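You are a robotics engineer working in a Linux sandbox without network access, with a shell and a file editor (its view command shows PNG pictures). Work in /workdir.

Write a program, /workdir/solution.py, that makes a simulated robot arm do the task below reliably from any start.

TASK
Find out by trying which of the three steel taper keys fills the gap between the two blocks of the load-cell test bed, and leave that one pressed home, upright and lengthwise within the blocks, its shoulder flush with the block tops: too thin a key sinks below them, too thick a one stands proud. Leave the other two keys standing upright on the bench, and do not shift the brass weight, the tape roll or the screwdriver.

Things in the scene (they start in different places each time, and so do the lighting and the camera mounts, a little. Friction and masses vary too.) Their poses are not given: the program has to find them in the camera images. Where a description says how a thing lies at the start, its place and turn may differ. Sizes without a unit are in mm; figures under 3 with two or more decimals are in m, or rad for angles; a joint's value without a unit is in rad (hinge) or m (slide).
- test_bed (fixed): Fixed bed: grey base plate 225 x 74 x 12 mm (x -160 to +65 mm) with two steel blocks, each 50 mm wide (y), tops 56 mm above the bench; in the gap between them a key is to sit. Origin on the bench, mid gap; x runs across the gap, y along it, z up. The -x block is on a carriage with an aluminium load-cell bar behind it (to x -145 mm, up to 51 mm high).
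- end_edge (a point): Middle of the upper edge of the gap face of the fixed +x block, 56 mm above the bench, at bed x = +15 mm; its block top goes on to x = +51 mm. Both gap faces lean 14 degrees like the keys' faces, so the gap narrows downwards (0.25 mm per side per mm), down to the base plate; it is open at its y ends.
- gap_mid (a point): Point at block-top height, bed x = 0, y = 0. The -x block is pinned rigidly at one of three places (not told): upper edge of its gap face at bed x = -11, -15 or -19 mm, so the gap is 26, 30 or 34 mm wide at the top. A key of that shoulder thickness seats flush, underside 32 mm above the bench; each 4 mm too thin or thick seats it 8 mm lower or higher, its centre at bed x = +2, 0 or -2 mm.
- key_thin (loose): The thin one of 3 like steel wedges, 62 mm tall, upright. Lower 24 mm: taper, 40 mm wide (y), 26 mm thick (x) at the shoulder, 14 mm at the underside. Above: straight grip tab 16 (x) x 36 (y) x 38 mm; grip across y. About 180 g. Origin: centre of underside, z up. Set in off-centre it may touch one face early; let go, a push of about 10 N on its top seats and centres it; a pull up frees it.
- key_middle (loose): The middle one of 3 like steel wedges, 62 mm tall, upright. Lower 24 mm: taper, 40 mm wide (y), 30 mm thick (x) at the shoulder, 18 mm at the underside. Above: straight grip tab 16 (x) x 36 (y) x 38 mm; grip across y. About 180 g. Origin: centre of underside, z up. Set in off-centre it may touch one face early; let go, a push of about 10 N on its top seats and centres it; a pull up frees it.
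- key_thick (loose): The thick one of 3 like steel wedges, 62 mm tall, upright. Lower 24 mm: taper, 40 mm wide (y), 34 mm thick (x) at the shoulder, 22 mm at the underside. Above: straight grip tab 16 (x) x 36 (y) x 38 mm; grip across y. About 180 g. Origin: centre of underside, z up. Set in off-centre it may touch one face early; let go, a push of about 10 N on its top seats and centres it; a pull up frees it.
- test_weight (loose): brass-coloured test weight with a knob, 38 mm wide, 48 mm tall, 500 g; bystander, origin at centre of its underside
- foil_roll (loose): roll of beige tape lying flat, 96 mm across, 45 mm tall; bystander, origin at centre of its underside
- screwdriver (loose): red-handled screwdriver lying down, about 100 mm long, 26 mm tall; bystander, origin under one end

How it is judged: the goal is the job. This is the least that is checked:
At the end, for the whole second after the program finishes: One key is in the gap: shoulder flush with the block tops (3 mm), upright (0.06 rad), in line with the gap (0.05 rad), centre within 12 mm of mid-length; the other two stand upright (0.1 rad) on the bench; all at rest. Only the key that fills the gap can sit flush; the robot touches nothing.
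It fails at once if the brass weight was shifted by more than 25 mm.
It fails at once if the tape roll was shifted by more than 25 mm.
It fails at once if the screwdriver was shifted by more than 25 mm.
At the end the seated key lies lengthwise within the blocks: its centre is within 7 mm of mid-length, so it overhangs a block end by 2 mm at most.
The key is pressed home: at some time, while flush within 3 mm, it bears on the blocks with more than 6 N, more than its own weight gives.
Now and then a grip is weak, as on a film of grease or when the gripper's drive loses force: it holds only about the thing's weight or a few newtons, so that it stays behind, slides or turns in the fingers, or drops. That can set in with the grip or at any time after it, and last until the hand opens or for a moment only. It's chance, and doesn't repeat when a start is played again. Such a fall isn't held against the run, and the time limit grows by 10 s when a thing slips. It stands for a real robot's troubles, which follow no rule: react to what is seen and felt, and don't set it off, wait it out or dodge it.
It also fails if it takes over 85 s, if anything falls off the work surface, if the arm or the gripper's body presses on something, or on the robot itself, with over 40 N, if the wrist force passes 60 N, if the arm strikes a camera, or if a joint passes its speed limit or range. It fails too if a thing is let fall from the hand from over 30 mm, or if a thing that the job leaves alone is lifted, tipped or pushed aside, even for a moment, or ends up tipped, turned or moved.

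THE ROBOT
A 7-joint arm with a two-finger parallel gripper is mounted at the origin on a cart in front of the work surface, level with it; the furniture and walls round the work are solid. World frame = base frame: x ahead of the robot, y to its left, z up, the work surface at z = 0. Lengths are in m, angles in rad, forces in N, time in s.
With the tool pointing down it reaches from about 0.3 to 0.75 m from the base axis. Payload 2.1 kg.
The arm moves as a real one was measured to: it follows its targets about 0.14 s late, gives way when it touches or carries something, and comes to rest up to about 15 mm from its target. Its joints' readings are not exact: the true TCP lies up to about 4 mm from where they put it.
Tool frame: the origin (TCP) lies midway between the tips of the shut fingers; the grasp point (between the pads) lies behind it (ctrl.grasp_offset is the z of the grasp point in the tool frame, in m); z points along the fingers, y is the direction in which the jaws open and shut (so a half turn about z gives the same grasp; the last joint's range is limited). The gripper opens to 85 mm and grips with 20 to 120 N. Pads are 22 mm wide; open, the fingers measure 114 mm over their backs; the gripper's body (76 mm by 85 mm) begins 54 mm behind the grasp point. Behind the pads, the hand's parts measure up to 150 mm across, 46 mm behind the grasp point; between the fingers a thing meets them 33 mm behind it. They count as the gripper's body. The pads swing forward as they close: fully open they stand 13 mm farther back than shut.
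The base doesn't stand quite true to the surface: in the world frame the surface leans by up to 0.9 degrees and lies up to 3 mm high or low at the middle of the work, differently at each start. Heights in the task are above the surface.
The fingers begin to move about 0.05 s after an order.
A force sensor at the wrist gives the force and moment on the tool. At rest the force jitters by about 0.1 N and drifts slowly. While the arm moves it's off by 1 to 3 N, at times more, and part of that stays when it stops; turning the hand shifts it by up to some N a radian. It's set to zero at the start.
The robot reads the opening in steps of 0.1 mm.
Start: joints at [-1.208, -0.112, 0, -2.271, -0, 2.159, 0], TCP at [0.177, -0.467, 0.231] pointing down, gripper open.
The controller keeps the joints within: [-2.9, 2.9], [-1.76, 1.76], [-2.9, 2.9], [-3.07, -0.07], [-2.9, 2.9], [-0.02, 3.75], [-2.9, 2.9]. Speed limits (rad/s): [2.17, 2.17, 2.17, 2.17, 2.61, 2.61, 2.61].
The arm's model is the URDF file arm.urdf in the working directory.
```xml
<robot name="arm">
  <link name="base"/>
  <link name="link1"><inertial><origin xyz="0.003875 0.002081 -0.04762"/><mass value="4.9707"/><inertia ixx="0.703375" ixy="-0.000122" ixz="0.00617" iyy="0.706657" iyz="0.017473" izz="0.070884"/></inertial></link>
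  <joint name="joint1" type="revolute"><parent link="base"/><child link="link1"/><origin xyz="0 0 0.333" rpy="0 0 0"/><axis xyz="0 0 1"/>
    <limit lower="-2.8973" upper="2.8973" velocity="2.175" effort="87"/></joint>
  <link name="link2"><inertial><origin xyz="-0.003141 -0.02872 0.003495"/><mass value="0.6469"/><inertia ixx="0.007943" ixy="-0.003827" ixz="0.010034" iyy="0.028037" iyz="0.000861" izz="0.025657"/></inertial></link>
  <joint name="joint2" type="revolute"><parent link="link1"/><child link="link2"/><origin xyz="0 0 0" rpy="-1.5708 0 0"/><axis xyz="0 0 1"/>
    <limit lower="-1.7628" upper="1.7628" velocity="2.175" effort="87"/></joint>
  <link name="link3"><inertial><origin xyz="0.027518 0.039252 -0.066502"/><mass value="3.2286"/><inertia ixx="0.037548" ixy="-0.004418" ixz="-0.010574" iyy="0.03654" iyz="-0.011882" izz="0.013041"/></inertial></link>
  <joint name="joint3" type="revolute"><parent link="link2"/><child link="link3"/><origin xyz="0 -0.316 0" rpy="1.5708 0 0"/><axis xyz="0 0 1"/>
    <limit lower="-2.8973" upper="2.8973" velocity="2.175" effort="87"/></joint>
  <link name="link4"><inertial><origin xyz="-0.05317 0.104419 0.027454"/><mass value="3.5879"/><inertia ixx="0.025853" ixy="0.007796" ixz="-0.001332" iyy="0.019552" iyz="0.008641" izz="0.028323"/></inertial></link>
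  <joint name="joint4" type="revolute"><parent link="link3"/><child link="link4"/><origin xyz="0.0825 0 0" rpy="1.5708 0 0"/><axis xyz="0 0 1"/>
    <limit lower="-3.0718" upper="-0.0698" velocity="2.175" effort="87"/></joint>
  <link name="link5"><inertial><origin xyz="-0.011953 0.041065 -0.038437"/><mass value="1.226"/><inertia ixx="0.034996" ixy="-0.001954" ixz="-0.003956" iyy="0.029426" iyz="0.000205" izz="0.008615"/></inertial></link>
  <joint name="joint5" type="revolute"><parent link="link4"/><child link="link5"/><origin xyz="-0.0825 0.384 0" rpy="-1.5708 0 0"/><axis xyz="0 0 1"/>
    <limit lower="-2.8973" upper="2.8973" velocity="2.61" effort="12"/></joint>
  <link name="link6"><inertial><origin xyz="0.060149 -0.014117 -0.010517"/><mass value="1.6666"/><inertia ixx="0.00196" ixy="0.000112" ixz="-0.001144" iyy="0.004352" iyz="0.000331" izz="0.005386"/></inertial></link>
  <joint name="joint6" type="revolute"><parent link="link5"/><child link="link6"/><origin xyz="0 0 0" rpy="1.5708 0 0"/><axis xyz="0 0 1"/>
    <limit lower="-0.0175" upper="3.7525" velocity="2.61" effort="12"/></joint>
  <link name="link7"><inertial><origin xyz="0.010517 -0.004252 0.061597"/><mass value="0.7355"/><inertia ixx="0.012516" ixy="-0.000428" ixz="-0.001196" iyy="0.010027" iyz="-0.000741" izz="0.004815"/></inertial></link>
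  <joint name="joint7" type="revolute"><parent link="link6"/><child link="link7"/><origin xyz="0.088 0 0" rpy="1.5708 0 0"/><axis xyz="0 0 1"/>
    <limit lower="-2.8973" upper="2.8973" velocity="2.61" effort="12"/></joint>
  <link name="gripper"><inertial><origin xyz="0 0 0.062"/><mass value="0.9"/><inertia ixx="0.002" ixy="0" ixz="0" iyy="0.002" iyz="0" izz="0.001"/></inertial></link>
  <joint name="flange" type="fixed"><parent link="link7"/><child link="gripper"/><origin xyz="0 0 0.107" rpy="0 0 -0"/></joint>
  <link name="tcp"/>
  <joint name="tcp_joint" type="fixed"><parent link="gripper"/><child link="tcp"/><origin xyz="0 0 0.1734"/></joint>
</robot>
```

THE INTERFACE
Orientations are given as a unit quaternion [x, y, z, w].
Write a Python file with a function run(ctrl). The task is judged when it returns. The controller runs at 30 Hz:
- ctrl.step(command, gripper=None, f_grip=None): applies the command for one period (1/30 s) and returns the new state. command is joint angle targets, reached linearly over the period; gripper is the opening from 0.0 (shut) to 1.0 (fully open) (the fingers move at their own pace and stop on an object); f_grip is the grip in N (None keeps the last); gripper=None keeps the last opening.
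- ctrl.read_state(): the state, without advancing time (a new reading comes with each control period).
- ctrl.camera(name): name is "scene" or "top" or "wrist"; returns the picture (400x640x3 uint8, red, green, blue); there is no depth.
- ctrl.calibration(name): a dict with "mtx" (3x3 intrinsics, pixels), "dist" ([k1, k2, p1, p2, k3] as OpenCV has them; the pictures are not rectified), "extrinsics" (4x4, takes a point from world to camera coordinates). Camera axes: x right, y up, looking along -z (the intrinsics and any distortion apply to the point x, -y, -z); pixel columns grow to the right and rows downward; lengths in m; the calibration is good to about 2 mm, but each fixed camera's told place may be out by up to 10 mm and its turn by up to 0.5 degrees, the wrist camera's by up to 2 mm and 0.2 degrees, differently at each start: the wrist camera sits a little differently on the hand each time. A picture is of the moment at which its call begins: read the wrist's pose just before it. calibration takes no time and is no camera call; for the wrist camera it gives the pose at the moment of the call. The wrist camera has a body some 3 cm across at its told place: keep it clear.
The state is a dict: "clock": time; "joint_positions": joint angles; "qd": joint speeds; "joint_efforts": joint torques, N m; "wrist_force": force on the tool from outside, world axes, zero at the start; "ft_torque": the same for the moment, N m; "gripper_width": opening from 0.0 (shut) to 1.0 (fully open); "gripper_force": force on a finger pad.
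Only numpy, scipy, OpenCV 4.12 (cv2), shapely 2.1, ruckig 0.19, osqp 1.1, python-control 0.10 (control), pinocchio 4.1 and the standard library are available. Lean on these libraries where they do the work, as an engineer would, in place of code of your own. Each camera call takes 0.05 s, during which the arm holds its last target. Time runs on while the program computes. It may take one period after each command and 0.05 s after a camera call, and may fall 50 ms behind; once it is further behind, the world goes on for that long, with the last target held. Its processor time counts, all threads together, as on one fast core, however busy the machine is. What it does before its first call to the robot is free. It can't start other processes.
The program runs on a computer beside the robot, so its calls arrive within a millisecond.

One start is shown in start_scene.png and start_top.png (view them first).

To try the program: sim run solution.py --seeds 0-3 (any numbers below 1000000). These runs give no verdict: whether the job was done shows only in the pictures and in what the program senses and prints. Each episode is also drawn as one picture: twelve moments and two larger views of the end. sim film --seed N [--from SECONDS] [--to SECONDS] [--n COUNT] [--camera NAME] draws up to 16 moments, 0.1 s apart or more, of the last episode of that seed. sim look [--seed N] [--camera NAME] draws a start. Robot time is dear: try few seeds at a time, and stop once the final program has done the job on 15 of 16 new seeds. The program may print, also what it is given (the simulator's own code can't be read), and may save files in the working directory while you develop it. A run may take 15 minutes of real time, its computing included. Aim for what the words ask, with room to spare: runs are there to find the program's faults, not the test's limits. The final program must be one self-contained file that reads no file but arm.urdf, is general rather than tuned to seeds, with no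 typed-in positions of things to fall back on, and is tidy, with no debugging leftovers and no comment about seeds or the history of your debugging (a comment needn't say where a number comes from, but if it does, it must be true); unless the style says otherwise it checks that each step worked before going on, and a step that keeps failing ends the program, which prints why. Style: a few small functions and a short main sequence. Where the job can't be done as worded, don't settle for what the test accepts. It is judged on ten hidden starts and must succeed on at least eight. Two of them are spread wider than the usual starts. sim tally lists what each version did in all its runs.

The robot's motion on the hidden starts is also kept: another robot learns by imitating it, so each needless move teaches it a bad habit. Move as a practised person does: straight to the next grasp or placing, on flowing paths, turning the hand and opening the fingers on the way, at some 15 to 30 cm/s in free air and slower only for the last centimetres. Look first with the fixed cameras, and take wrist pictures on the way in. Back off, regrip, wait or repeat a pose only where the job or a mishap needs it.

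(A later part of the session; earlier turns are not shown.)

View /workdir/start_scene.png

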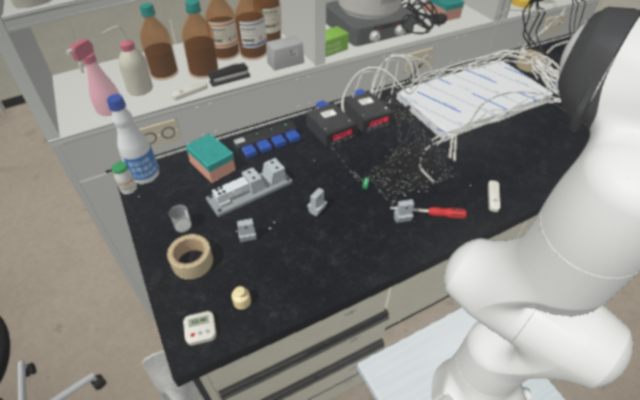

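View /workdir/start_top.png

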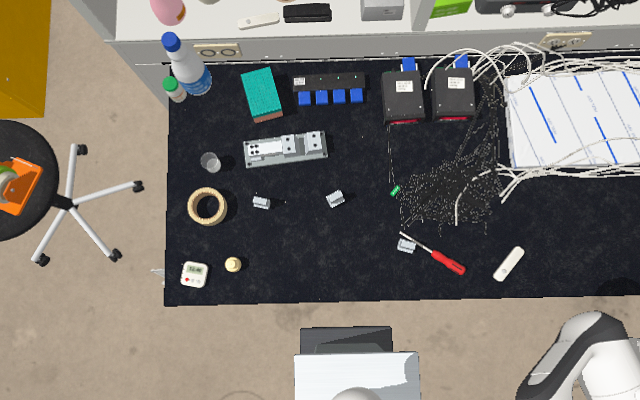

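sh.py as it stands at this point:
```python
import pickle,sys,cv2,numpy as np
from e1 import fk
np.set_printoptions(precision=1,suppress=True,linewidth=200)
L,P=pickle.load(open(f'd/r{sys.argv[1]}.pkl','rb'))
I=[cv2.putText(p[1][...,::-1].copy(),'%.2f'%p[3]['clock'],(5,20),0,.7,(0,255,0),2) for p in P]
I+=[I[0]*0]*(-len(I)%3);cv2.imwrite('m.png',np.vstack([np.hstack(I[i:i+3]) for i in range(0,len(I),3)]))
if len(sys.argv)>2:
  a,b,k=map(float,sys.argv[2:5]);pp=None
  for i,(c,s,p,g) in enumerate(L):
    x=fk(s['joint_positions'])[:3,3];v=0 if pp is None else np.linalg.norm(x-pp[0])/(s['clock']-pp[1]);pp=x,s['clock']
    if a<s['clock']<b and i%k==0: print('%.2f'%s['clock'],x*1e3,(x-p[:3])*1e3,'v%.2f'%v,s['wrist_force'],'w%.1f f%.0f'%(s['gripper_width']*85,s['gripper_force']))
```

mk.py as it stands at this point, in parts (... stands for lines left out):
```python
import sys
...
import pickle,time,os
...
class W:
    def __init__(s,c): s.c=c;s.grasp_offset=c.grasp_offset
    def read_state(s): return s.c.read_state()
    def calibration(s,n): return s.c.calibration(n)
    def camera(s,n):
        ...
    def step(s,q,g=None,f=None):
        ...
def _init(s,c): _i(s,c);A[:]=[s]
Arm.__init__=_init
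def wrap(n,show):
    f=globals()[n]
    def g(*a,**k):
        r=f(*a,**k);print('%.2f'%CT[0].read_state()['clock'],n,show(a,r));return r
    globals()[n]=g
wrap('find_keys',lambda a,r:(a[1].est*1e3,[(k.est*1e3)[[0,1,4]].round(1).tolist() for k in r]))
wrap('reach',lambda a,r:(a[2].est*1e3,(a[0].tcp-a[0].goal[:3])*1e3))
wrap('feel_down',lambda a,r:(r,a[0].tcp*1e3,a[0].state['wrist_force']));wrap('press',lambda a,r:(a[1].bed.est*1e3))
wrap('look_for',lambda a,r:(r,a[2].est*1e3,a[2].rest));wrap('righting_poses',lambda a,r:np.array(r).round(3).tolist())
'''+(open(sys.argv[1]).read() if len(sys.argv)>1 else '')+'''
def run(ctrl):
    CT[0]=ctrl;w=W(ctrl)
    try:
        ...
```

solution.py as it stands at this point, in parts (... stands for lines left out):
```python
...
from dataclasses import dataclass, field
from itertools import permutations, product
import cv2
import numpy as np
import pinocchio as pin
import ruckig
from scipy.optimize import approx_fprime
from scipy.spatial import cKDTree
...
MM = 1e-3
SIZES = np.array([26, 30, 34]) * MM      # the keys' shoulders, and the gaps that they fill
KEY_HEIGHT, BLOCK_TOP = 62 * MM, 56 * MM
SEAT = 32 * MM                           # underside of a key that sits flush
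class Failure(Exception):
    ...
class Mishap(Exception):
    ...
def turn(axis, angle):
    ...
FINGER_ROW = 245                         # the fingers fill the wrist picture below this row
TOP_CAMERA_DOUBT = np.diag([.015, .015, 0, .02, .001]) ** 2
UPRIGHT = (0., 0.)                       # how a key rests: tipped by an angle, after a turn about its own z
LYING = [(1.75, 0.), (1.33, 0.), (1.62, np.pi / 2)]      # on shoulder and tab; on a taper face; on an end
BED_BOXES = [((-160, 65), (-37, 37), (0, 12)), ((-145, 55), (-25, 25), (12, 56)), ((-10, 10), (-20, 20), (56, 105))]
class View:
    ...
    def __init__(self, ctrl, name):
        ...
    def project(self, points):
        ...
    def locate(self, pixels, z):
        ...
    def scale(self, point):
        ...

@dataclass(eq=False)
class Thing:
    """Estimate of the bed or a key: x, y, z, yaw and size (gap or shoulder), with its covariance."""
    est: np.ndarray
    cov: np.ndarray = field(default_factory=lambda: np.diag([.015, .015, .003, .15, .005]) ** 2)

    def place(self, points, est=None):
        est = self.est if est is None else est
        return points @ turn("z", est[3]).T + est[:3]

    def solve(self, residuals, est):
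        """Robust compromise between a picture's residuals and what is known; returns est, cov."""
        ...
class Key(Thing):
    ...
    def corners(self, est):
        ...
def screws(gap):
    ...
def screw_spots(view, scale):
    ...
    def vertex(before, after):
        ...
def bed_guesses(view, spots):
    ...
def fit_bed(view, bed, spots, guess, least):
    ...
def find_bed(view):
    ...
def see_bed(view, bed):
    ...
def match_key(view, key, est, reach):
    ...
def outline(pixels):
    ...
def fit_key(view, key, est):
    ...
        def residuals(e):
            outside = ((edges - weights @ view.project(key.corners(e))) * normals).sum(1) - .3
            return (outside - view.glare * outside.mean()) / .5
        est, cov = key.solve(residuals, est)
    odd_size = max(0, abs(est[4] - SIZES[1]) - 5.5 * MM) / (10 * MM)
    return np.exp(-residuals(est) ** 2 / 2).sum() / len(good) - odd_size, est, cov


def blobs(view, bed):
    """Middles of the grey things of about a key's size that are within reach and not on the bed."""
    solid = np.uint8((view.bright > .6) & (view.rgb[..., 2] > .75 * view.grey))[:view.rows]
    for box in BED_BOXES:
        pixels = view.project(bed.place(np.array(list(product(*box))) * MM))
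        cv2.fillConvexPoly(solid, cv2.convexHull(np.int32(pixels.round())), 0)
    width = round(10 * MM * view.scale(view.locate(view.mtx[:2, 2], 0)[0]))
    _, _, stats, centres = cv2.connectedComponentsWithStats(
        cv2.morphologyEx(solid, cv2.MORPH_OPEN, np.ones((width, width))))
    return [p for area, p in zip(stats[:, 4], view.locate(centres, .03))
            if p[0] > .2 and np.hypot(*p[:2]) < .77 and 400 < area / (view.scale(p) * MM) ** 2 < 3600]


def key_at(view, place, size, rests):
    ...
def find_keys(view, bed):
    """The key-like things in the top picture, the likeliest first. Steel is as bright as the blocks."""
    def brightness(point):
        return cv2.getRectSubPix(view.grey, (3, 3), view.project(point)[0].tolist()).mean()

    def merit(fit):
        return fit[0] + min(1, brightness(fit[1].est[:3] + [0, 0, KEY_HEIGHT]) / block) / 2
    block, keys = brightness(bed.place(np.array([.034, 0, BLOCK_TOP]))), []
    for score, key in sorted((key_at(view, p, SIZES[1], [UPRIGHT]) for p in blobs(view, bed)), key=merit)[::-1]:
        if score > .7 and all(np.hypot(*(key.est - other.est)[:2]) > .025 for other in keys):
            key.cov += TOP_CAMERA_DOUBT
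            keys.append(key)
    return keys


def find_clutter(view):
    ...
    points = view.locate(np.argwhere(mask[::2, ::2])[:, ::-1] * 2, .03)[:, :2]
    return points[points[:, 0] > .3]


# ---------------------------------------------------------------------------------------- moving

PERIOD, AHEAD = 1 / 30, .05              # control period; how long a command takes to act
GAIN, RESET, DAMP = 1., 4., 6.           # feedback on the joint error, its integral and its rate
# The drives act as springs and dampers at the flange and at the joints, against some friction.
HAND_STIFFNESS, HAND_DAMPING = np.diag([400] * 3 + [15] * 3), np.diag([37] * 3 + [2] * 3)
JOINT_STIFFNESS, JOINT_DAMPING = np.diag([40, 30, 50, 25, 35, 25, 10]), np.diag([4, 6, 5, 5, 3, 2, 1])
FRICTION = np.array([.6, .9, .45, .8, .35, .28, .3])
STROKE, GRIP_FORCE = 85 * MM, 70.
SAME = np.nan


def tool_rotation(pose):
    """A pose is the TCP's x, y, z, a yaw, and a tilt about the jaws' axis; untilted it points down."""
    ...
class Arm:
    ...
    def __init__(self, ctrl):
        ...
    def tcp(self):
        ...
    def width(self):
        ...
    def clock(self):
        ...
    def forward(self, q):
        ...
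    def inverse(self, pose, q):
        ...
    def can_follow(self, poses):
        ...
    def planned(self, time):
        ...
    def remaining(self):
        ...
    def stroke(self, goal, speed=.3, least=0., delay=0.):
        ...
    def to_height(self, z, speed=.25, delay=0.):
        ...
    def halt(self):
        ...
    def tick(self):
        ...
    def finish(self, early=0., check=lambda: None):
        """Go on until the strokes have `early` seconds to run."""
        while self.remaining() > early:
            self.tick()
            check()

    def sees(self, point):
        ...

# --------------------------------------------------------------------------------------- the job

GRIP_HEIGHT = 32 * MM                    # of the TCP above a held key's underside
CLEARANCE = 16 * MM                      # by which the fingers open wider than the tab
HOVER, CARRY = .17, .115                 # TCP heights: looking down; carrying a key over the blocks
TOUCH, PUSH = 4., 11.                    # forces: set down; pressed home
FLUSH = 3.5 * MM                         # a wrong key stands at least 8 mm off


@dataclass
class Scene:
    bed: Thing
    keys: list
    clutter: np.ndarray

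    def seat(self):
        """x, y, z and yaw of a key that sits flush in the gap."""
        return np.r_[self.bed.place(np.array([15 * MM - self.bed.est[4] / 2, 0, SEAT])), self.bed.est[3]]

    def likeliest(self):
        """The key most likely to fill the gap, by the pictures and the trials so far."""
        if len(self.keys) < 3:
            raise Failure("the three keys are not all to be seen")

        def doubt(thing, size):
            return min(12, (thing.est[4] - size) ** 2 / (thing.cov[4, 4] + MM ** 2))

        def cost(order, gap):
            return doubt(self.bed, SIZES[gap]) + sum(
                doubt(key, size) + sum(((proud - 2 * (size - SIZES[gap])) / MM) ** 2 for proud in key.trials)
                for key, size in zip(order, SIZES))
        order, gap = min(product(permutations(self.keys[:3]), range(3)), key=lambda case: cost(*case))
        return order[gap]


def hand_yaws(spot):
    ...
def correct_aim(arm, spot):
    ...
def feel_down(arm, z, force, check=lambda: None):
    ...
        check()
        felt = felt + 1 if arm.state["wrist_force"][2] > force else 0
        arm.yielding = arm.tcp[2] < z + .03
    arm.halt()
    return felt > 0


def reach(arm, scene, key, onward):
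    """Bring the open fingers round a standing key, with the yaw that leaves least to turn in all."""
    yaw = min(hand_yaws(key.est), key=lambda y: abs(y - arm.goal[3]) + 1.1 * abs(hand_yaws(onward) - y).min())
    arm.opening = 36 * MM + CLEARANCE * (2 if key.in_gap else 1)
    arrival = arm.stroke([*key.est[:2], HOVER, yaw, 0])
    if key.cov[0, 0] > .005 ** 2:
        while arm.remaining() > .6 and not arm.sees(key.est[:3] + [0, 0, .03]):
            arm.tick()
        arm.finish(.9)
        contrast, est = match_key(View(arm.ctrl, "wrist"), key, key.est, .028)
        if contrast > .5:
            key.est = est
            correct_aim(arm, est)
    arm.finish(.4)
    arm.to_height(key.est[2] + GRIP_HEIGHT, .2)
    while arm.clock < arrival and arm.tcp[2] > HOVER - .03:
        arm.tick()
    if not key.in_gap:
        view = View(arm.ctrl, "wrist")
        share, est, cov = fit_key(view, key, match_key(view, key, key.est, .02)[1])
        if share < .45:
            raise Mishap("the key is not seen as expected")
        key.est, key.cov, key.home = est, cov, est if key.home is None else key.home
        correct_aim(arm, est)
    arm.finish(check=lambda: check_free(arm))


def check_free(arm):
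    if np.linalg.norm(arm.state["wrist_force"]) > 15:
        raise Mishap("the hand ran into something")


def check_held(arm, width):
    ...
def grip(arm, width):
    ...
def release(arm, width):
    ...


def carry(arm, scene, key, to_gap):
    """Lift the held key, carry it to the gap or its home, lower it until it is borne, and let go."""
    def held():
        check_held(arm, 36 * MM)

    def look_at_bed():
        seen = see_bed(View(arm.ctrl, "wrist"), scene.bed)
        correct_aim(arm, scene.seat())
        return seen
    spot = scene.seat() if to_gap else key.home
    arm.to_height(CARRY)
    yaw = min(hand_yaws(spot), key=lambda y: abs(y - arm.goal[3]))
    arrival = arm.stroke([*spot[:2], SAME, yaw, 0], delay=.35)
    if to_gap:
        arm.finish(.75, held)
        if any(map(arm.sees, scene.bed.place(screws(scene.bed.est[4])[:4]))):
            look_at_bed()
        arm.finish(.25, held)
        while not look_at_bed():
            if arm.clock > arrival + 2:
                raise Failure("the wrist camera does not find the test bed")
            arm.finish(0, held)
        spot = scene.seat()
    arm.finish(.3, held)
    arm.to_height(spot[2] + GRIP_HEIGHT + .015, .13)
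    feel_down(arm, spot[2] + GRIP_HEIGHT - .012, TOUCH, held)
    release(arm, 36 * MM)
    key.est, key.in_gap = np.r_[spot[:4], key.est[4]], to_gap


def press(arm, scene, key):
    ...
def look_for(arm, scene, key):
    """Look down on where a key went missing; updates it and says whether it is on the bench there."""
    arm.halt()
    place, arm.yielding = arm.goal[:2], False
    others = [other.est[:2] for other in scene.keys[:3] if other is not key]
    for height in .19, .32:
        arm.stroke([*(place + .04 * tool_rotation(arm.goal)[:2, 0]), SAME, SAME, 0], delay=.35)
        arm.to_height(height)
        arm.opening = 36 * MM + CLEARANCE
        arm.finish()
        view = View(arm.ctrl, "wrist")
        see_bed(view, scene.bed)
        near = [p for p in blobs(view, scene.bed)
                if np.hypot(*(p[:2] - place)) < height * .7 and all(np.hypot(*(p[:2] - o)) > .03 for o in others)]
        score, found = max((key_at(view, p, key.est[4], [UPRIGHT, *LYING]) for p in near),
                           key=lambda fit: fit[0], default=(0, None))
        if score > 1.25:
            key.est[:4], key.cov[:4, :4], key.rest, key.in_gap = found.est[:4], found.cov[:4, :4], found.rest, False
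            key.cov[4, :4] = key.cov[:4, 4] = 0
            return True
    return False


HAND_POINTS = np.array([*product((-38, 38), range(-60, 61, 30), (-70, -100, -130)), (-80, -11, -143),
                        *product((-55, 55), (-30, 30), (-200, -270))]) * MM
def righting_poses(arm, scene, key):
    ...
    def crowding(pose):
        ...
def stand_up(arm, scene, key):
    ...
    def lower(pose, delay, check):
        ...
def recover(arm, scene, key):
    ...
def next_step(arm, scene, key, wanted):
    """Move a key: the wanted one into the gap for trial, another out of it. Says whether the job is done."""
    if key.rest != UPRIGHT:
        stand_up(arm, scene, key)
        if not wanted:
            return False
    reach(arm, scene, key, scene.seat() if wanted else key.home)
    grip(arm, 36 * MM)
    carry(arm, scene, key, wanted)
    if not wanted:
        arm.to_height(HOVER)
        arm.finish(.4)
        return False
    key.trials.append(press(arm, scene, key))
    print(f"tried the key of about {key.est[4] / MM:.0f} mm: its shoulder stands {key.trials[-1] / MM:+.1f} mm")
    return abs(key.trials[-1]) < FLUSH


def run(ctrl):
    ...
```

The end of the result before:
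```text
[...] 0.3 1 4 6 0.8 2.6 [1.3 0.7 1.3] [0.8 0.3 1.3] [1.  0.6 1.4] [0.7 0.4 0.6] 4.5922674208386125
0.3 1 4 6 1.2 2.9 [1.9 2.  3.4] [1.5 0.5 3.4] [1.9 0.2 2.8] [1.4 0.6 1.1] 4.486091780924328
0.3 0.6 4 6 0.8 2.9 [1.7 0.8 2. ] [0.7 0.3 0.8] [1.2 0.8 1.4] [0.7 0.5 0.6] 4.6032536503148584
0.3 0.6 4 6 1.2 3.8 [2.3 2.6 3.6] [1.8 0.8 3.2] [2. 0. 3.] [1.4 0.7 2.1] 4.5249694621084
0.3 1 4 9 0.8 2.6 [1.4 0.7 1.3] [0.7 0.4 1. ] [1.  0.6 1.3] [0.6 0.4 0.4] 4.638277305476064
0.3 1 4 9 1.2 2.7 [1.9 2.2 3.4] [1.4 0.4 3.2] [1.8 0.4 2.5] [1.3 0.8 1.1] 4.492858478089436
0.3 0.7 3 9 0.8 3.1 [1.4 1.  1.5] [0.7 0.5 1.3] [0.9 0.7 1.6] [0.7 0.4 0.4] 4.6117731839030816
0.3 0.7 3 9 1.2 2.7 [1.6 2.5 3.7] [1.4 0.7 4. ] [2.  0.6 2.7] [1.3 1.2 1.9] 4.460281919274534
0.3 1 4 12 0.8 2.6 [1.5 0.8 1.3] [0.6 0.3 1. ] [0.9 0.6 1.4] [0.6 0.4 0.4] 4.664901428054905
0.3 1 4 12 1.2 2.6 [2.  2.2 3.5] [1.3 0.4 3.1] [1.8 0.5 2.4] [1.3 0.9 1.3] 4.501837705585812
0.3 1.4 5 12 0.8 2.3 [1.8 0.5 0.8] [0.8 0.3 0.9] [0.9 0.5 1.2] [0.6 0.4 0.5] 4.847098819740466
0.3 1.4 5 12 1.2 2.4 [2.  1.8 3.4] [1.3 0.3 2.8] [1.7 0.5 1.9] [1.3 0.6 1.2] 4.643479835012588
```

```bash
cd /workdir; python - <<'E'
s=open('solution.py').read()
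def rep(a,b):
    global s
    assert s.count(a)==1,a
    s=s.replace(a,b)
rep("1., 4., 6.  ","1., 4., 9.  ");rep("[.6, .9, .45, .8, .35, .28, .3]","[.3, 1.15, .3, .75, .65, .3, .3]")
rep("def blobs(view, bed):","def blobs(view, bed, largest):")
rep('''Middles of the grey things of about a key's size that are within reach and not on the bed.''','''Middles of the grey things of up to an area (mm2) that are within reach and not on the bed.''')
rep("** 2 < 3600]","** 2 < largest]")
rep("""    for score, key in sorted((key_at(view, p, SIZES[1], [UPRIGHT]) for p in blobs(view, bed)), key=merit)[::-1]:
""","""    fits = [key_at(view, place, SIZES[1], [UPRIGHT]) for place in blobs(view, bed, 2600)]
    for score, key in sorted(fits, key=merit, reverse=True):
""")
rep("blobs(view, scene.bed)","blobs(view, scene.bed, 4000)")
rep("FLUSH = 3.5 * MM ","FLUSH = 4 * MM   ")
rep('''    def likeliest(self)''','''    def shift(self, offset):
        """Take the top camera's error, as found on one key, off all that it alone has seen."""
        self.clutter = self.clutter + offset
        for thing in self.bed, *self.keys:
            if thing.rough:
                thing.est[:2] += offset

    def likeliest(self)''')
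rep('''    def place(self''','''    @property
    def rough(self):
        return self.cov[0, 0] > .01 ** 2

    def place(self''')
a=s.index("def reach(");b=s.index("def check_free")
s=s[:a]+'''def look_ahead(arm, scene, key):
    """Correct the aim at a key whose place is only roughly known, as it comes into the wrist picture."""
    while arm.remaining() > .9 or (arm.remaining() > .6 and not arm.sees(key.est[:3] + [0, 0, .03])):
        arm.tick()
    contrast, est = match_key(View(arm.ctrl, "wrist"), key, key.est, .028)
    if contrast > .5:
        scene.shift((est - key.est)[:2] * (key.home is None))
        key.est = est
        correct_aim(arm, est)


def look_down(arm, scene, key):
    """Measure the key under the hand, and the bed if it is in the picture too."""
    view = View(arm.ctrl, "wrist")
    share, est, cov = fit_key(view, key, match_key(view, key, key.est, .02)[1])
    if share < .45:
        raise Mishap("the key is not seen as expected")
    key.est, key.cov, key.home = est, cov, est.copy() if key.home is None else key.home
    correct_aim(arm, est)
    if any(map(arm.sees, scene.bed.place(screws(scene.bed.est[4])[:4]))):
        see_bed(view, scene.bed)


def approach(arm, scene, key, onward):
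    """Swing over a standing key and begin to descend, with the yaw that leaves least to turn in all."""
    yaw = min(hand_yaws(key.est), key=lambda y: abs(y - arm.goal[3]) + 1.1 * abs(hand_yaws(onward) - y).min())
    arm.opening = 36 * MM + CLEARANCE * (2 if key.in_gap else 1)
    arrival = arm.stroke([*key.est[:2], HOVER, yaw, 0])
    if key.rough:
        look_ahead(arm, scene, key)
    arm.finish(.4)
    arm.to_height(key.est[2] + GRIP_HEIGHT, .2)
    while arm.clock < arrival and arm.tcp[2] > HOVER - .03:
        arm.tick()
    if not key.in_gap:
        look_down(arm, scene, key)


'''+s[b:]
a=s.index("\n    def look_at_bed");b=s.index("    spot = scene.seat() if")
s=s[:a]+s[b:]
a=s.index("    if to_gap:\n");b=s.index("    arm.to_height(spot[2]")
s=s[:a]+'''    arm.finish(.4, held)
    if to_gap:
        while not see_bed(View(arm.ctrl, "wrist"), scene.bed):
            if arm.clock > arrival + 1:
                raise Failure("the wrist camera does not find the test bed")
            arm.finish(arm.remaining() - .2, held)
        spot = scene.seat()
        correct_aim(arm, spot)
    arm.finish(.28, held)
'''+s[b:]
rep('''        while self.remaining() > early:
            self.tick()
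            check()
''','''        until = self.clock + self.remaining() - early
        while self.clock < until:
            self.tick()
            check()
''')
rep('''    reach(arm, scene, key, scene.seat() if wanted else key.home)
''','''    approach(arm, scene, key, scene.seat() if wanted else key.home)
    if wanted and scene.likeliest() is not key:
        arm.halt()
        return False
    arm.finish(check=lambda: check_free(arm))
''')
open('solution.py','w').write(s)
E
sed -i "s/wrap('reach'/wrap('approach'/" mk.py
cat > inj_wrong.py <<'E'
_l=Scene.likeliest
def _lk(s):
    k=_l(s)
    if not any(x.trials for x in s.keys):
        o=[x for x in s.keys[:3] if x is not k];return o[int(s.bed.est[4]<.028)]
    return k
Scene.likeliest=_lk
E
python mk.py inj_wrong.py; sim run dev.py --seeds 2,7,13,28 | grep -v -e printed
```

```text
seed 2: ran (22.48 s, 0.07 s of it while the program computed)
  peaks (forces smoothed over 0.04 s; joint_speed as a share of its limit): {'wrist_N': 18.73, 'joint_speed': 0.64}
    0.12 find_keys (array([  682.5,   -98.8,    -0.2, -1861. ,    34.1]), [[497.5, -39.3, 30.5], [565.0, 154.6, 34.6], [482.6, 231.5, 27.2], [664.0, 371.9, 35.7]])
    2.45 approach (array([ 488.4,  -37.6,    3. , 2783.6,   29.8]), array([  3.4,   3.4, 105.4]))
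    6.27 feel_down (True, array([676.9, -96.1,  55.5]), array([-1.7,  0.5,  4.1]))
    8.07 feel_down (True, array([675.9, -97.2,  84.3]), array([-5.1,  0.7, 16.3]))
    9.03 press [  674.6   -97.9     1.2 -1853.2    33.1]
    tried the key of about 30 mm: its shoulder stands -10.9 mm
    9.13 approach (array([  675.3,   -97. ,    22.3, -1861.6,    29.8]), array([ -0.2,  -0. , 114.7]))
    13.27 feel_down (True, array([490.1, -39.4,  34.8]), array([-2.2,  0.4, 10.5]))
    15.23 approach (array([553.7, 156.1,   2.6, 218. ,  34.1]), array([  3.1,   3.3, 105.9]))
    18.68 feel_down (True, array([673.1, -94.8,  61.5]), array([-3.3, -0.1,  8.4]))
    20.25 feel_down (True, array([673.1, -93.5,  92.2]), array([-5. ,  0.9, 15.9]))
    21.18 press [  671.6   -94.1    -0.4 -1852.7    33.2]
    tried the key of about 34 mm: its shoulder stands -1.4 mm
    done: this key fills the gap and is pressed home
    log 24_88 weak ticks 5
seed 7: ran (22.1 s)
  peaks (forces smoothed over 0.04 s; joint_speed as a share of its limit): {'wrist_N': 19.0, 'joint_speed': 0.72}
    0.05 find_keys (array([  642.1,    28.5,     0.2, -1759.4,    26.2]), [[477.5, -19.5, 33.6], [534.1, 321.8, 31.1], [551.0, 12.9, 26.5]])
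    3.48 approach (array([ 528.4,  320.8,    4.5, 2654.6,   29.6]), array([  3.9,   2.5, 103. ]))
    7.05 feel_down (True, array([637.9,  27.2,  67.8]), array([-3.4,  0.4,  7.1]))
    8.28 feel_down (True, array([637.1,  26.8, 103.7]), array([-5.1, -0.6, 16.3]))
    9.18 press [  637.3    29.2     0.9 -1756.3    26.3]
    tried the key of about 30 mm: its shoulder stands +8.8 mm
    9.28 approach (array([  636.8,    27.2,    41.7, -1758.1,    29.6]), array([-0.2, -0.1, 94.8]))
    13.12 feel_down (True, array([529.6, 321.2,  36.5]), array([-3. , -1.1,  9.2]))
    15.42 approach (array([544.3,  16.7,   2.5, 638.3,  24.7]), array([  1. ,  -1.5, 107.1]))
    18.40 feel_down (True, array([636.9,  27.9,  64.3]), array([-5.2, -2.3,  9.5]))
    19.87 feel_down (True, array([637. ,  30.1,  95.7]), array([-5.3, -0.1, 15.6]))
    20.80 press [  635.9    32.1     3.  -1756.3    26.3]
    tried the key of about 25 mm: its shoulder stands -1.3 mm
    done: this key fills the gap and is pressed home
    log 22_93 weak ticks 2
seed 13: ran (21.35 s)
  peaks (forces smoothed over 0.04 s; joint_speed as a share of its limit): {'wrist_N': 20.04, 'joint_speed': 0.55}
    0.05 find_keys (array([  664.2,    36.8,    -0.2, -1738. ,    30.3]), [[381.9, 273.4, 30.2], [467.7, 9.5, 33.6], [528.8, 67.9, 28.5]])
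    2.48 approach (array([ 459.1,    6.6,    0.4, 1916.5,   34.3]), array([  2.1,   4. , 105.7]))
    5.40 feel_down (True, array([656.2,  33.8,  69.1]), array([-1.9,  0.5,  5.3]))
    6.70 feel_down (True, array([656.6,  33.8, 100.8]), array([-4.6, -0.2, 16.7]))
    7.60 press [  655.7    34.1    -0.9 -1732.9    30.1]
    tried the key of about 34 mm: its shoulder stands +7.7 mm
    7.70 approach (array([  655.8,    34.5,    38.8, -1731.5,    34.3]), array([-0.4, -0.2, 97.6]))
    11.23 feel_down (True, array([459.7,   5.6,  31.7]), array([-3.6, -0.2, 13.9]))
    13.90 approach (array([369.3, 269.2,   3.1, 453.3,  30.3]), array([  2. ,   3.7, 106.5]))
    17.62 feel_down (True, array([652.1,  35. ,  60.5]), array([-2.7, -4.5,  7.4]))
    19.12 feel_down (True, array([652. ,  36.7,  93. ]), array([-3.4,  0.2, 15.8]))
    20.05 press [  650.8    36.5    -1.  -1732.8    30.3]
    tried the key of about 30 mm: its shoulder stands -0.0 mm
    done: this key fills the gap and is pressed home
    log 23_94 weak ticks 31
seed 28: ran (20.95 s, 0.05 s of it while the program computed)
  peaks (forces smoothed over 0.04 s; joint_speed as a share of its limit): {'wrist_N': 18.56, 'joint_speed': 0.66}
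    0.10 find_keys (array([  615.1,   161.3,     0.2, -1889.3,    26.4]), [[492.2, 1.6, 26.3], [449.4, 158.2, 30.5], [541.1, 227.0, 34.2], [634.0, 398.8, 35.2]])
    3.27 approach (array([ 540.2,  216.3,    3.6, 1381.3,   34.3]), array([  1.7,  -0.6, 102.7]))
    5.72 feel_down (True, array([614.5, 148.4,  78.9]), array([-6.7, -0.5, 15.9]))
    6.88 feel_down (True, array([615. , 147.6, 113.6]), array([-4.7, -1.4, 16.1]))
    7.75 press [  614.3   150.7     1.6 -1892.5    26.3]
    tried the key of about 34 mm: its shoulder stands +18.0 mm
    7.85 approach (array([  614. ,   148.1,    51.6, -1889.8,    34.3]), array([-0.5,  0.2, 85.2]))
    11.05 feel_down (True, array([541. , 217.2,  34.7]), array([-3.2, -0.5, 12.1]))
    14.02 approach (array([489.5,  -7. ,   3.3, 350.8,  25.8]), array([  0.4,  -1. , 106.8]))
    17.32 feel_down (True, array([613.9, 146.8,  65.1]), array([-4.3, -1.5,  7.2]))
    18.72 feel_down (True, array([614. , 149. ,  97.8]), array([-4.6, -0.8, 15.6]))
    19.65 press [  613.2   151.1     1.8 -1893.2    26.2]
    tried the key of about 26 mm: its shoulder stands +2.0 mm
    done: this key fills the gap and is pressed home
    log 21_96 weak ticks 2
seed 2 drawn, picture: /workdir/pics/film_26_2.png
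seed 7 drawn, picture: /workdir/pics/film_26_7.png
seed 13 drawn, picture: /workdir/pics/film_26_13.png
seed 28 drawn, picture: /workdir/pics/film_26_28.png
4 run
```

View /workdir/pics/film_26_2.png

```bash
cd /workdir; python sh.py 24_88 1 14 4
```

View /workdir/m.png

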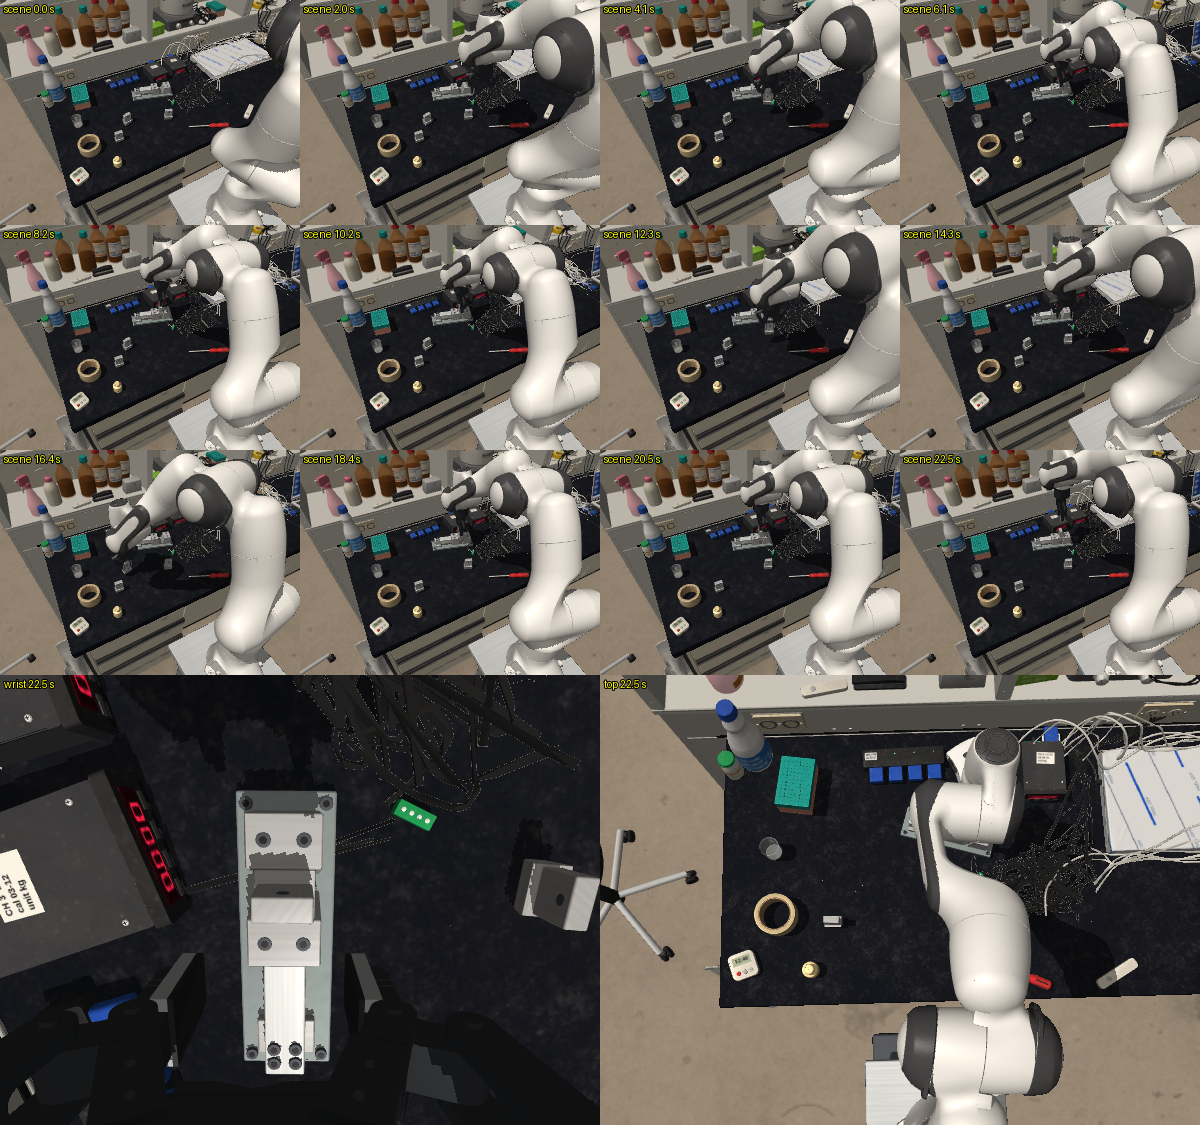

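```text
1.08 [ 303.4 -298.5  206.7] [-0.8 -0.5 -0.5] v0.30 [ 0.5 -1.5 -0.6] w52.0 f0
1.22 [ 327.2 -266.7  202.2] [-0.7 -0.6 -0.4] v0.30 [-1.7 -1.8  0.5] w52.0 f0
1.35 [ 350.7 -234.8  198.4] [-1.1 -0.5  0.4] v0.30 [-1.8 -0.6 -1.9] w52.0 f0
1.48 [ 373.9 -202.8  193.7] [-1.6 -0.4  0.3] v0.30 [ 1.3 -0.3 -2.5] w52.0 f0
1.67 [ 405.2 -160.7  187.5] [-2.9 -2.1  0.3] v0.27 [-1.8 -0.4 -1.1] w52.0 f0
1.80 [ 427.4 -125.8  182.9] [-0.6 -0.6  0.3] v0.33 [-0.1  0.4 -0.5] w52.0 f0
1.93 [448.4 -91.1 178.2] [-0.7  1.2  0.2] v0.29 [-3.   0.2 -0.3] w52.0 f0
2.07 [470.4 -62.4 173.9] [-0.7  0.6  0.1] v0.25 [ 1.8  0.1 -1.4] w52.0 f0
2.20 [485.6 -42.5 167.4] [0.2 1.4 0.2] v0.16 [0.6 2.5 0.3] w52.0 f0
2.33 [491.1 -34.5 149.9] [0.7 2.5 0.5] v0.17 [1.  1.7 0.3] w52.0 f0
2.52 [491.1 -35.1 114.3] [0.5 1.6 0.7] v0.19 [ 0.2 -0.4  1.1] w52.0 f0
2.65 [490.  -36.4  87. ] [0.9 0.9 0.1] v0.21 [ 0.   0.6 -0.9] w52.0 f0
2.78 [488.5 -36.9  59.7] [ 0.1  0.8 -0.7] v0.20 [-0.   1.1 -2.4] w52.0 f0
2.92 [488.2 -37.6  38.2] [-0.2  0.1 -1.4] v0.13 [-0.6  0.8 -1.5] w52.0 f0
3.05 [487.8 -37.6  30.3] [-0.6  0.  -1.9] v0.02 [ 0.2 -0.5 -0.6] w52.0 f0
3.18 [488.1 -37.3  30.4] [-0.3  0.3 -1.5] v0.00 [0.2 0.  0.3] w52.0 f0
3.32 [488.1 -37.5  30.4] [-0.3  0.1 -1.5] v0.01 [ 0.4 -0.5  0.4] w36.3 f0
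3.45 [488.7 -37.8  32.3] [ 0.2 -0.2 -0.5] v0.01 [-0.1  0.2 -2. ] w34.6 f71
3.58 [488.7 -37.4  39.4] [ 0.3  0.2 -2.9] v0.10 [ 0.4  0.3 -3.1] w34.6 f71
3.72 [489.1 -38.6  62.3] [ 0.7 -1.  -3. ] v0.20 [ 0.2 -1.3 -1.2] w34.6 f71
3.85 [489.  -38.6  90.1] [-0.9 -0.6 -1.7] v0.20 [-1.7 -0.   1.4] w34.6 f71
3.98 [495.9 -39.3 109.7] [-2.   1.1 -0.4] v0.13 [ 1.4  2.2 -0.8] w34.6 f71
4.12 [511.6 -43.6 115.8] [-2.3  1.6  0.9] v0.15 [-1.6 -0.7 -0. ] w34.6 f71
4.25 [532.9 -50.4 116. ] [-1.4  0.9  1. ] v0.17 [ 0.7  0.5 -1.2] w34.6 f71
4.38 [554.4 -56.8 115.6] [-0.8  0.9  0.6] v0.17 [-2.1  0.  -2.2] w34.6 f71
4.52 [575.5 -63.3 115.4] [-0.5  0.6  0.4] v0.16 [-1.9  0.4  0.6] w34.6 f71
4.65 [596.4 -70.1 115.2] [-0.4  0.1  0.2] v0.17 [ 0.  -0.9 -0.1] w34.6 f71
4.78 [617.4 -76.5 115.1] [-0.3 -0.1  0.1] v0.16 [ 0.3  0.4 -1.7] w34.6 f71
4.92 [638.3 -82.5 115.2] [-0.2  0.2  0.2] v0.16 [-0.3 -1.3 -2.7] w34.6 f71
5.10 [664.1 -90.1 115.2] [0.3 0.2 0.2] v0.13 [ 2.1 -1.6 -3.3] w34.6 f71
5.23 [674.1 -94.2 114.8] [1.  0.8 0.1] v0.06 [ 0.9 -0.1 -1.8] w34.6 f71
5.37 [676.1 -96.6 109.2] [0.8 0.5 0.7] v0.07 [-0.4  0.1 -1.2] w34.6 f71
5.50 [676.4 -96.4  94.9] [1.1 0.7 0.8] v0.12 [-1.7 -0.2 -1.7] w34.6 f71
5.63 [676.3 -96.2  79.7] [1.  0.9 0.3] v0.10 [-0.5  0.2 -2.2] w34.6 f71
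5.77 [676.3 -96.5  71.5] [ 0.9  0.5 -0.2] v0.04 [ 0.1 -0.9 -1.1] w34.6 f71
5.90 [676.3 -96.7  66.9] [0.9 0.4 0.5] v0.04 [ 0.2 -0.8 -1.2] w34.6 f71
6.03 [676.3 -96.8  61.4] [0.9 0.3 0.4] v0.04 [-0.7  0.4 -0.8] w34.6 f71
6.17 [676.8 -96.1  56.4] [1.4 0.9 0.8] v0.04 [ 0.3  1.1 -0.6] w34.6 f71
6.30 [676.9 -96.1  55.5] [1.5 0.9 2.7] v0.00 [-1.7  0.6  3.7] w34.6 f72
6.43 [676.3 -97.   55. ] [1.  0.1 1.9] v0.01 [-0.1 -0.3 -0.3] w50.3 f0
6.57 [677.  -97.7  59.1] [ 1.7 -0.6 -0.4] v0.06 [ 1.  -0.1 -2.1] w52.0 f0
6.70 [676.1 -97.5  76.1] [ 0.8 -0.4 -1.4] v0.16 [ 0.7  0.7 -1.8] w52.0 f0
6.83 [675.2 -97.4  97.1] [-0.1 -0.4 -0.1] v0.14 [ 1.1 -0.3  1.3] w52.0 f0
6.97 [675.  -97.3 108.3] [-0.4 -0.3  0.7] v0.04 [ 0.  -0.3  1.1] w41.3 f0
7.10 [675.  -97.1 109. ] [-0.4 -0.1  0.3] v0.00 [ 0.1 -0.3  0.3] w21.4 f0
7.23 [674.8 -96.9 108. ] [-0.5  0.1  1.1] v0.02 [-0.4 -0.4  0.9] w1.5 f0
7.37 [675.5 -97.  102.8] [ 0.2 -0.   1.2] v0.05 [-0.6  0.1  0.2] w0.0 f0
7.50 [675.8 -97.1  96.8] [ 0.4 -0.1  0.5] v0.04 [ 0.2 -0.2 -0.1] w0.0 f0
7.63 [675.6 -97.2  91.3] [ 0.2 -0.2  0.3] v0.04 [ 0.1 -0.5 -0. ] w0.0 f0
7.77 [675.6 -97.2  85.9] [ 0.3 -0.1  0.3] v0.04 [-0.9  0.  -0.2] w0.0 f0
7.90 [675.9 -97.2  84.5] [ 0.5 -0.2  4.2] v0.00 [-2.8 -0.   8.4] w0.0 f4
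8.03 [675.9 -97.2  84.3] [ 0.5 -0.2  9.3] v0.00 [-4.4  0.4 14.6] w0.0 f7
8.22 [675.9 -97.2  84.4] [ 0.6 -0.2 10.8] v0.00 [-4.7  0.2 13.4] w0.0 f7
8.35 [676.4 -97.2  85.9] [ 1.  -0.2  2.6] v0.03 [ 0.2 -0.  -1.4] w0.0 f0
8.48 [675.4 -97.  102. ] [ 0.1  0.1 -5.1] v0.19 [ 1.2 -1.3 -2. ] w0.0 f0
8.62 [675.3 -96.9 133.8] [-0.   0.1 -2.9] v0.24 [-0.5 -0.8 -1.5] w0.0 f0
8.75 [675.2 -96.9 159.2] [-0.1  0.1 -1. ] v0.15 [ 1.1 -0.2  0.4] w15.7 f0
8.88 [675.1 -96.8 168.8] [-0.3  0.2 -0.5] v0.03 [-0.2 -0.2  0.9] w35.6 f0
9.07 [675.2 -97.  169.2] [-0.2  0.  -0.8] v0.00 [ 0.1 -0.5 -0.1] w52.0 f0
9.20 [675. -97. 167.] [-0.4  0.   0.8] v0.04 [0.5 0.2 0.5] w66.9 f0
9.33 [675.1 -96.9 150.9] [-0.2  0.1  1.6] v0.17 [ 1.  -0.3  1.4] w68.0 f0
9.47 [675.3 -97.1 123.8] [-0.1 -0.1  0.3] v0.21 [ 1.   0.1 -0.3] w68.0 f0
9.60 [675.3 -97.2  97. ] [-0.1 -0.2  0.1] v0.20 [ 0.7 -2.4 -0.9] w68.0 f0
9.73 [675.5 -97.2  72.1] [ 0.1 -0.2  0.4] v0.17 [ 0.6 -1.7 -1.3] w68.0 f0
9.87 [675.9 -97.2  56.5] [ 0.5 -0.2 -0.4] v0.07 [-0.3 -0.  -1.7] w68.0 f0
10.00 [675.7 -97.2  54. ] [ 0.4 -0.2 -0.3] v0.00 [ 0.2 -0.3  0.7] w68.0 f0
10.13 [675.7 -97.2  54. ] [ 0.4 -0.2 -0.3] v0.00 [-0.1 -0.4 -0.5] w62.2 f0
10.27 [675.7 -97.2  54. ] [ 0.4 -0.2 -0.3] v0.00 [ 0.1 -0.5 -0.1] w42.5 f0
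10.40 [676.1 -97.3  54.8] [ 0.7 -0.3  0.3] v0.01 [-0.3 -0.2 -2. ] w34.8 f71
10.53 [675.3 -97.   58.1] [-0.1  0.  -2.8] v0.06 [-0.1  0.4 -4.2] w34.8 f71
10.67 [675.  -96.9  76.1] [-0.4  0.1 -3.4] v0.17 [ 0.5  0.2 -3.6] w34.8 f71
10.80 [673.8 -96.9  99.2] [-0.8 -0.  -1.5] v0.16 [-0.6 -0.7 -0.4] w34.8 f71
10.93 [669.5 -95.8 113.5] [ 0.7 -0.8  0.3] v0.08 [ 0.5 -1.1  0.6] w34.8 f71
11.07 [656.3 -89.7 114.9] [ 1.6  0.7 -0.1] v0.13 [-0.9 -0.7  0.2] w34.4 f76
11.20 [636.5 -83.3 114.2] [ 1.5  0.9 -0.8] v0.17 [ 0.6  0.3 -0.4] w34.4 f76
11.33 [614.8 -77.1 114.8] [ 0.5  0.5 -0.2] v0.17 [-2.4 -1.1 -2.9] w34.4 f76
11.47 [593.6 -70.4 115. ] [0.1 0.6 0. ] v0.17 [ 1.  -0.2 -1.3] w34.4 f76
11.60 [572.6 -63.7 114.7] [-0.2  0.7 -0.3] v0.16 [-0.2 -0.6 -2. ] w34.4 f76
11.73 [551.8 -57.4 114.6] [-0.3  0.5 -0.4] v0.16 [ 0.3  1.7 -1.1] w34.4 f76
11.87 [531.  -51.3 114.5] [-0.4 -0.1 -0.5] v0.16 [ 1.2 -1.7 -1.2] w34.4 f76
12.00 [510.7 -44.6 114.5] [-0.6  0.2 -0.5] v0.15 [-0.6 -0.6 -0.1] w34.4 f76
12.13 [494.9 -40.1 114.5] [-1.4  0.  -0.5] v0.10 [ 0.2  0.7 -3.1] w34.4 f76
12.27 [487.5 -39.1 112.9] [-2.  -1.1 -0.1] v0.04 [ 0.7 -0.6 -0.6] w34.4 f76
12.40 [486.6 -38.2 102.4] [-1.9 -0.5  1.3] v0.11 [-0.3  1.1  0. ] w34.4 f76
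12.53 [487.9 -38.6  85.2] [-0.5 -1.   1.2] v0.14 [ 0.3 -0.6 -2.8] w34.4 f76
12.67 [488.5 -38.7  67.5] [ 0.1 -1.1  0.8] v0.13 [ 0.4 -0.2 -1. ] w34.4 f76
12.80 [488.8 -38.7  51.4] [ 0.4 -1.1  0.4] v0.11 [ 0.4  1.1 -1.7] w34.4 f76
12.93 [488.7 -38.7  41.9] [ 0.3 -1.1 -0.5] v0.05 [-0.1 -0.1 -1.9] w34.4 f76
13.07 [488.4 -38.6  37.2] [-0.1 -0.9  0.1] v0.03 [ 0.3  0.2 -1.7] w34.4 f76
13.20 [489.8 -39.3  34.9] [ 1.3 -1.7  3.1] v0.01 [-2.   0.1 10.6] w34.4 f78
13.33 [490.5 -39.3  34.8] [ 2.  -1.7  6.5] v0.01 [0.3 0.1 0.1] w35.8 f8
13.47 [489.  -38.5  31.1] [ 0.6 -0.9  2. ] v0.02 [-0.6  0.2 -1.6] w51.8 f0
13.60 [490.1 -38.9  37.7] [ 1.7 -1.3 -1. ] v0.09 [-0.6 -1.1 -2. ] w52.0 f0
13.73 [489.7 -39.5  61.1] [ 1.2 -1.9 -2.3] v0.22 [-0.1 -0.5 -1.7] w52.0 f0
13.87 [489.2 -39.1  95. ] [ 0.7 -1.5 -1. ] v0.26 [-0.6 -0.6 -1.9] w52.0 f0
```

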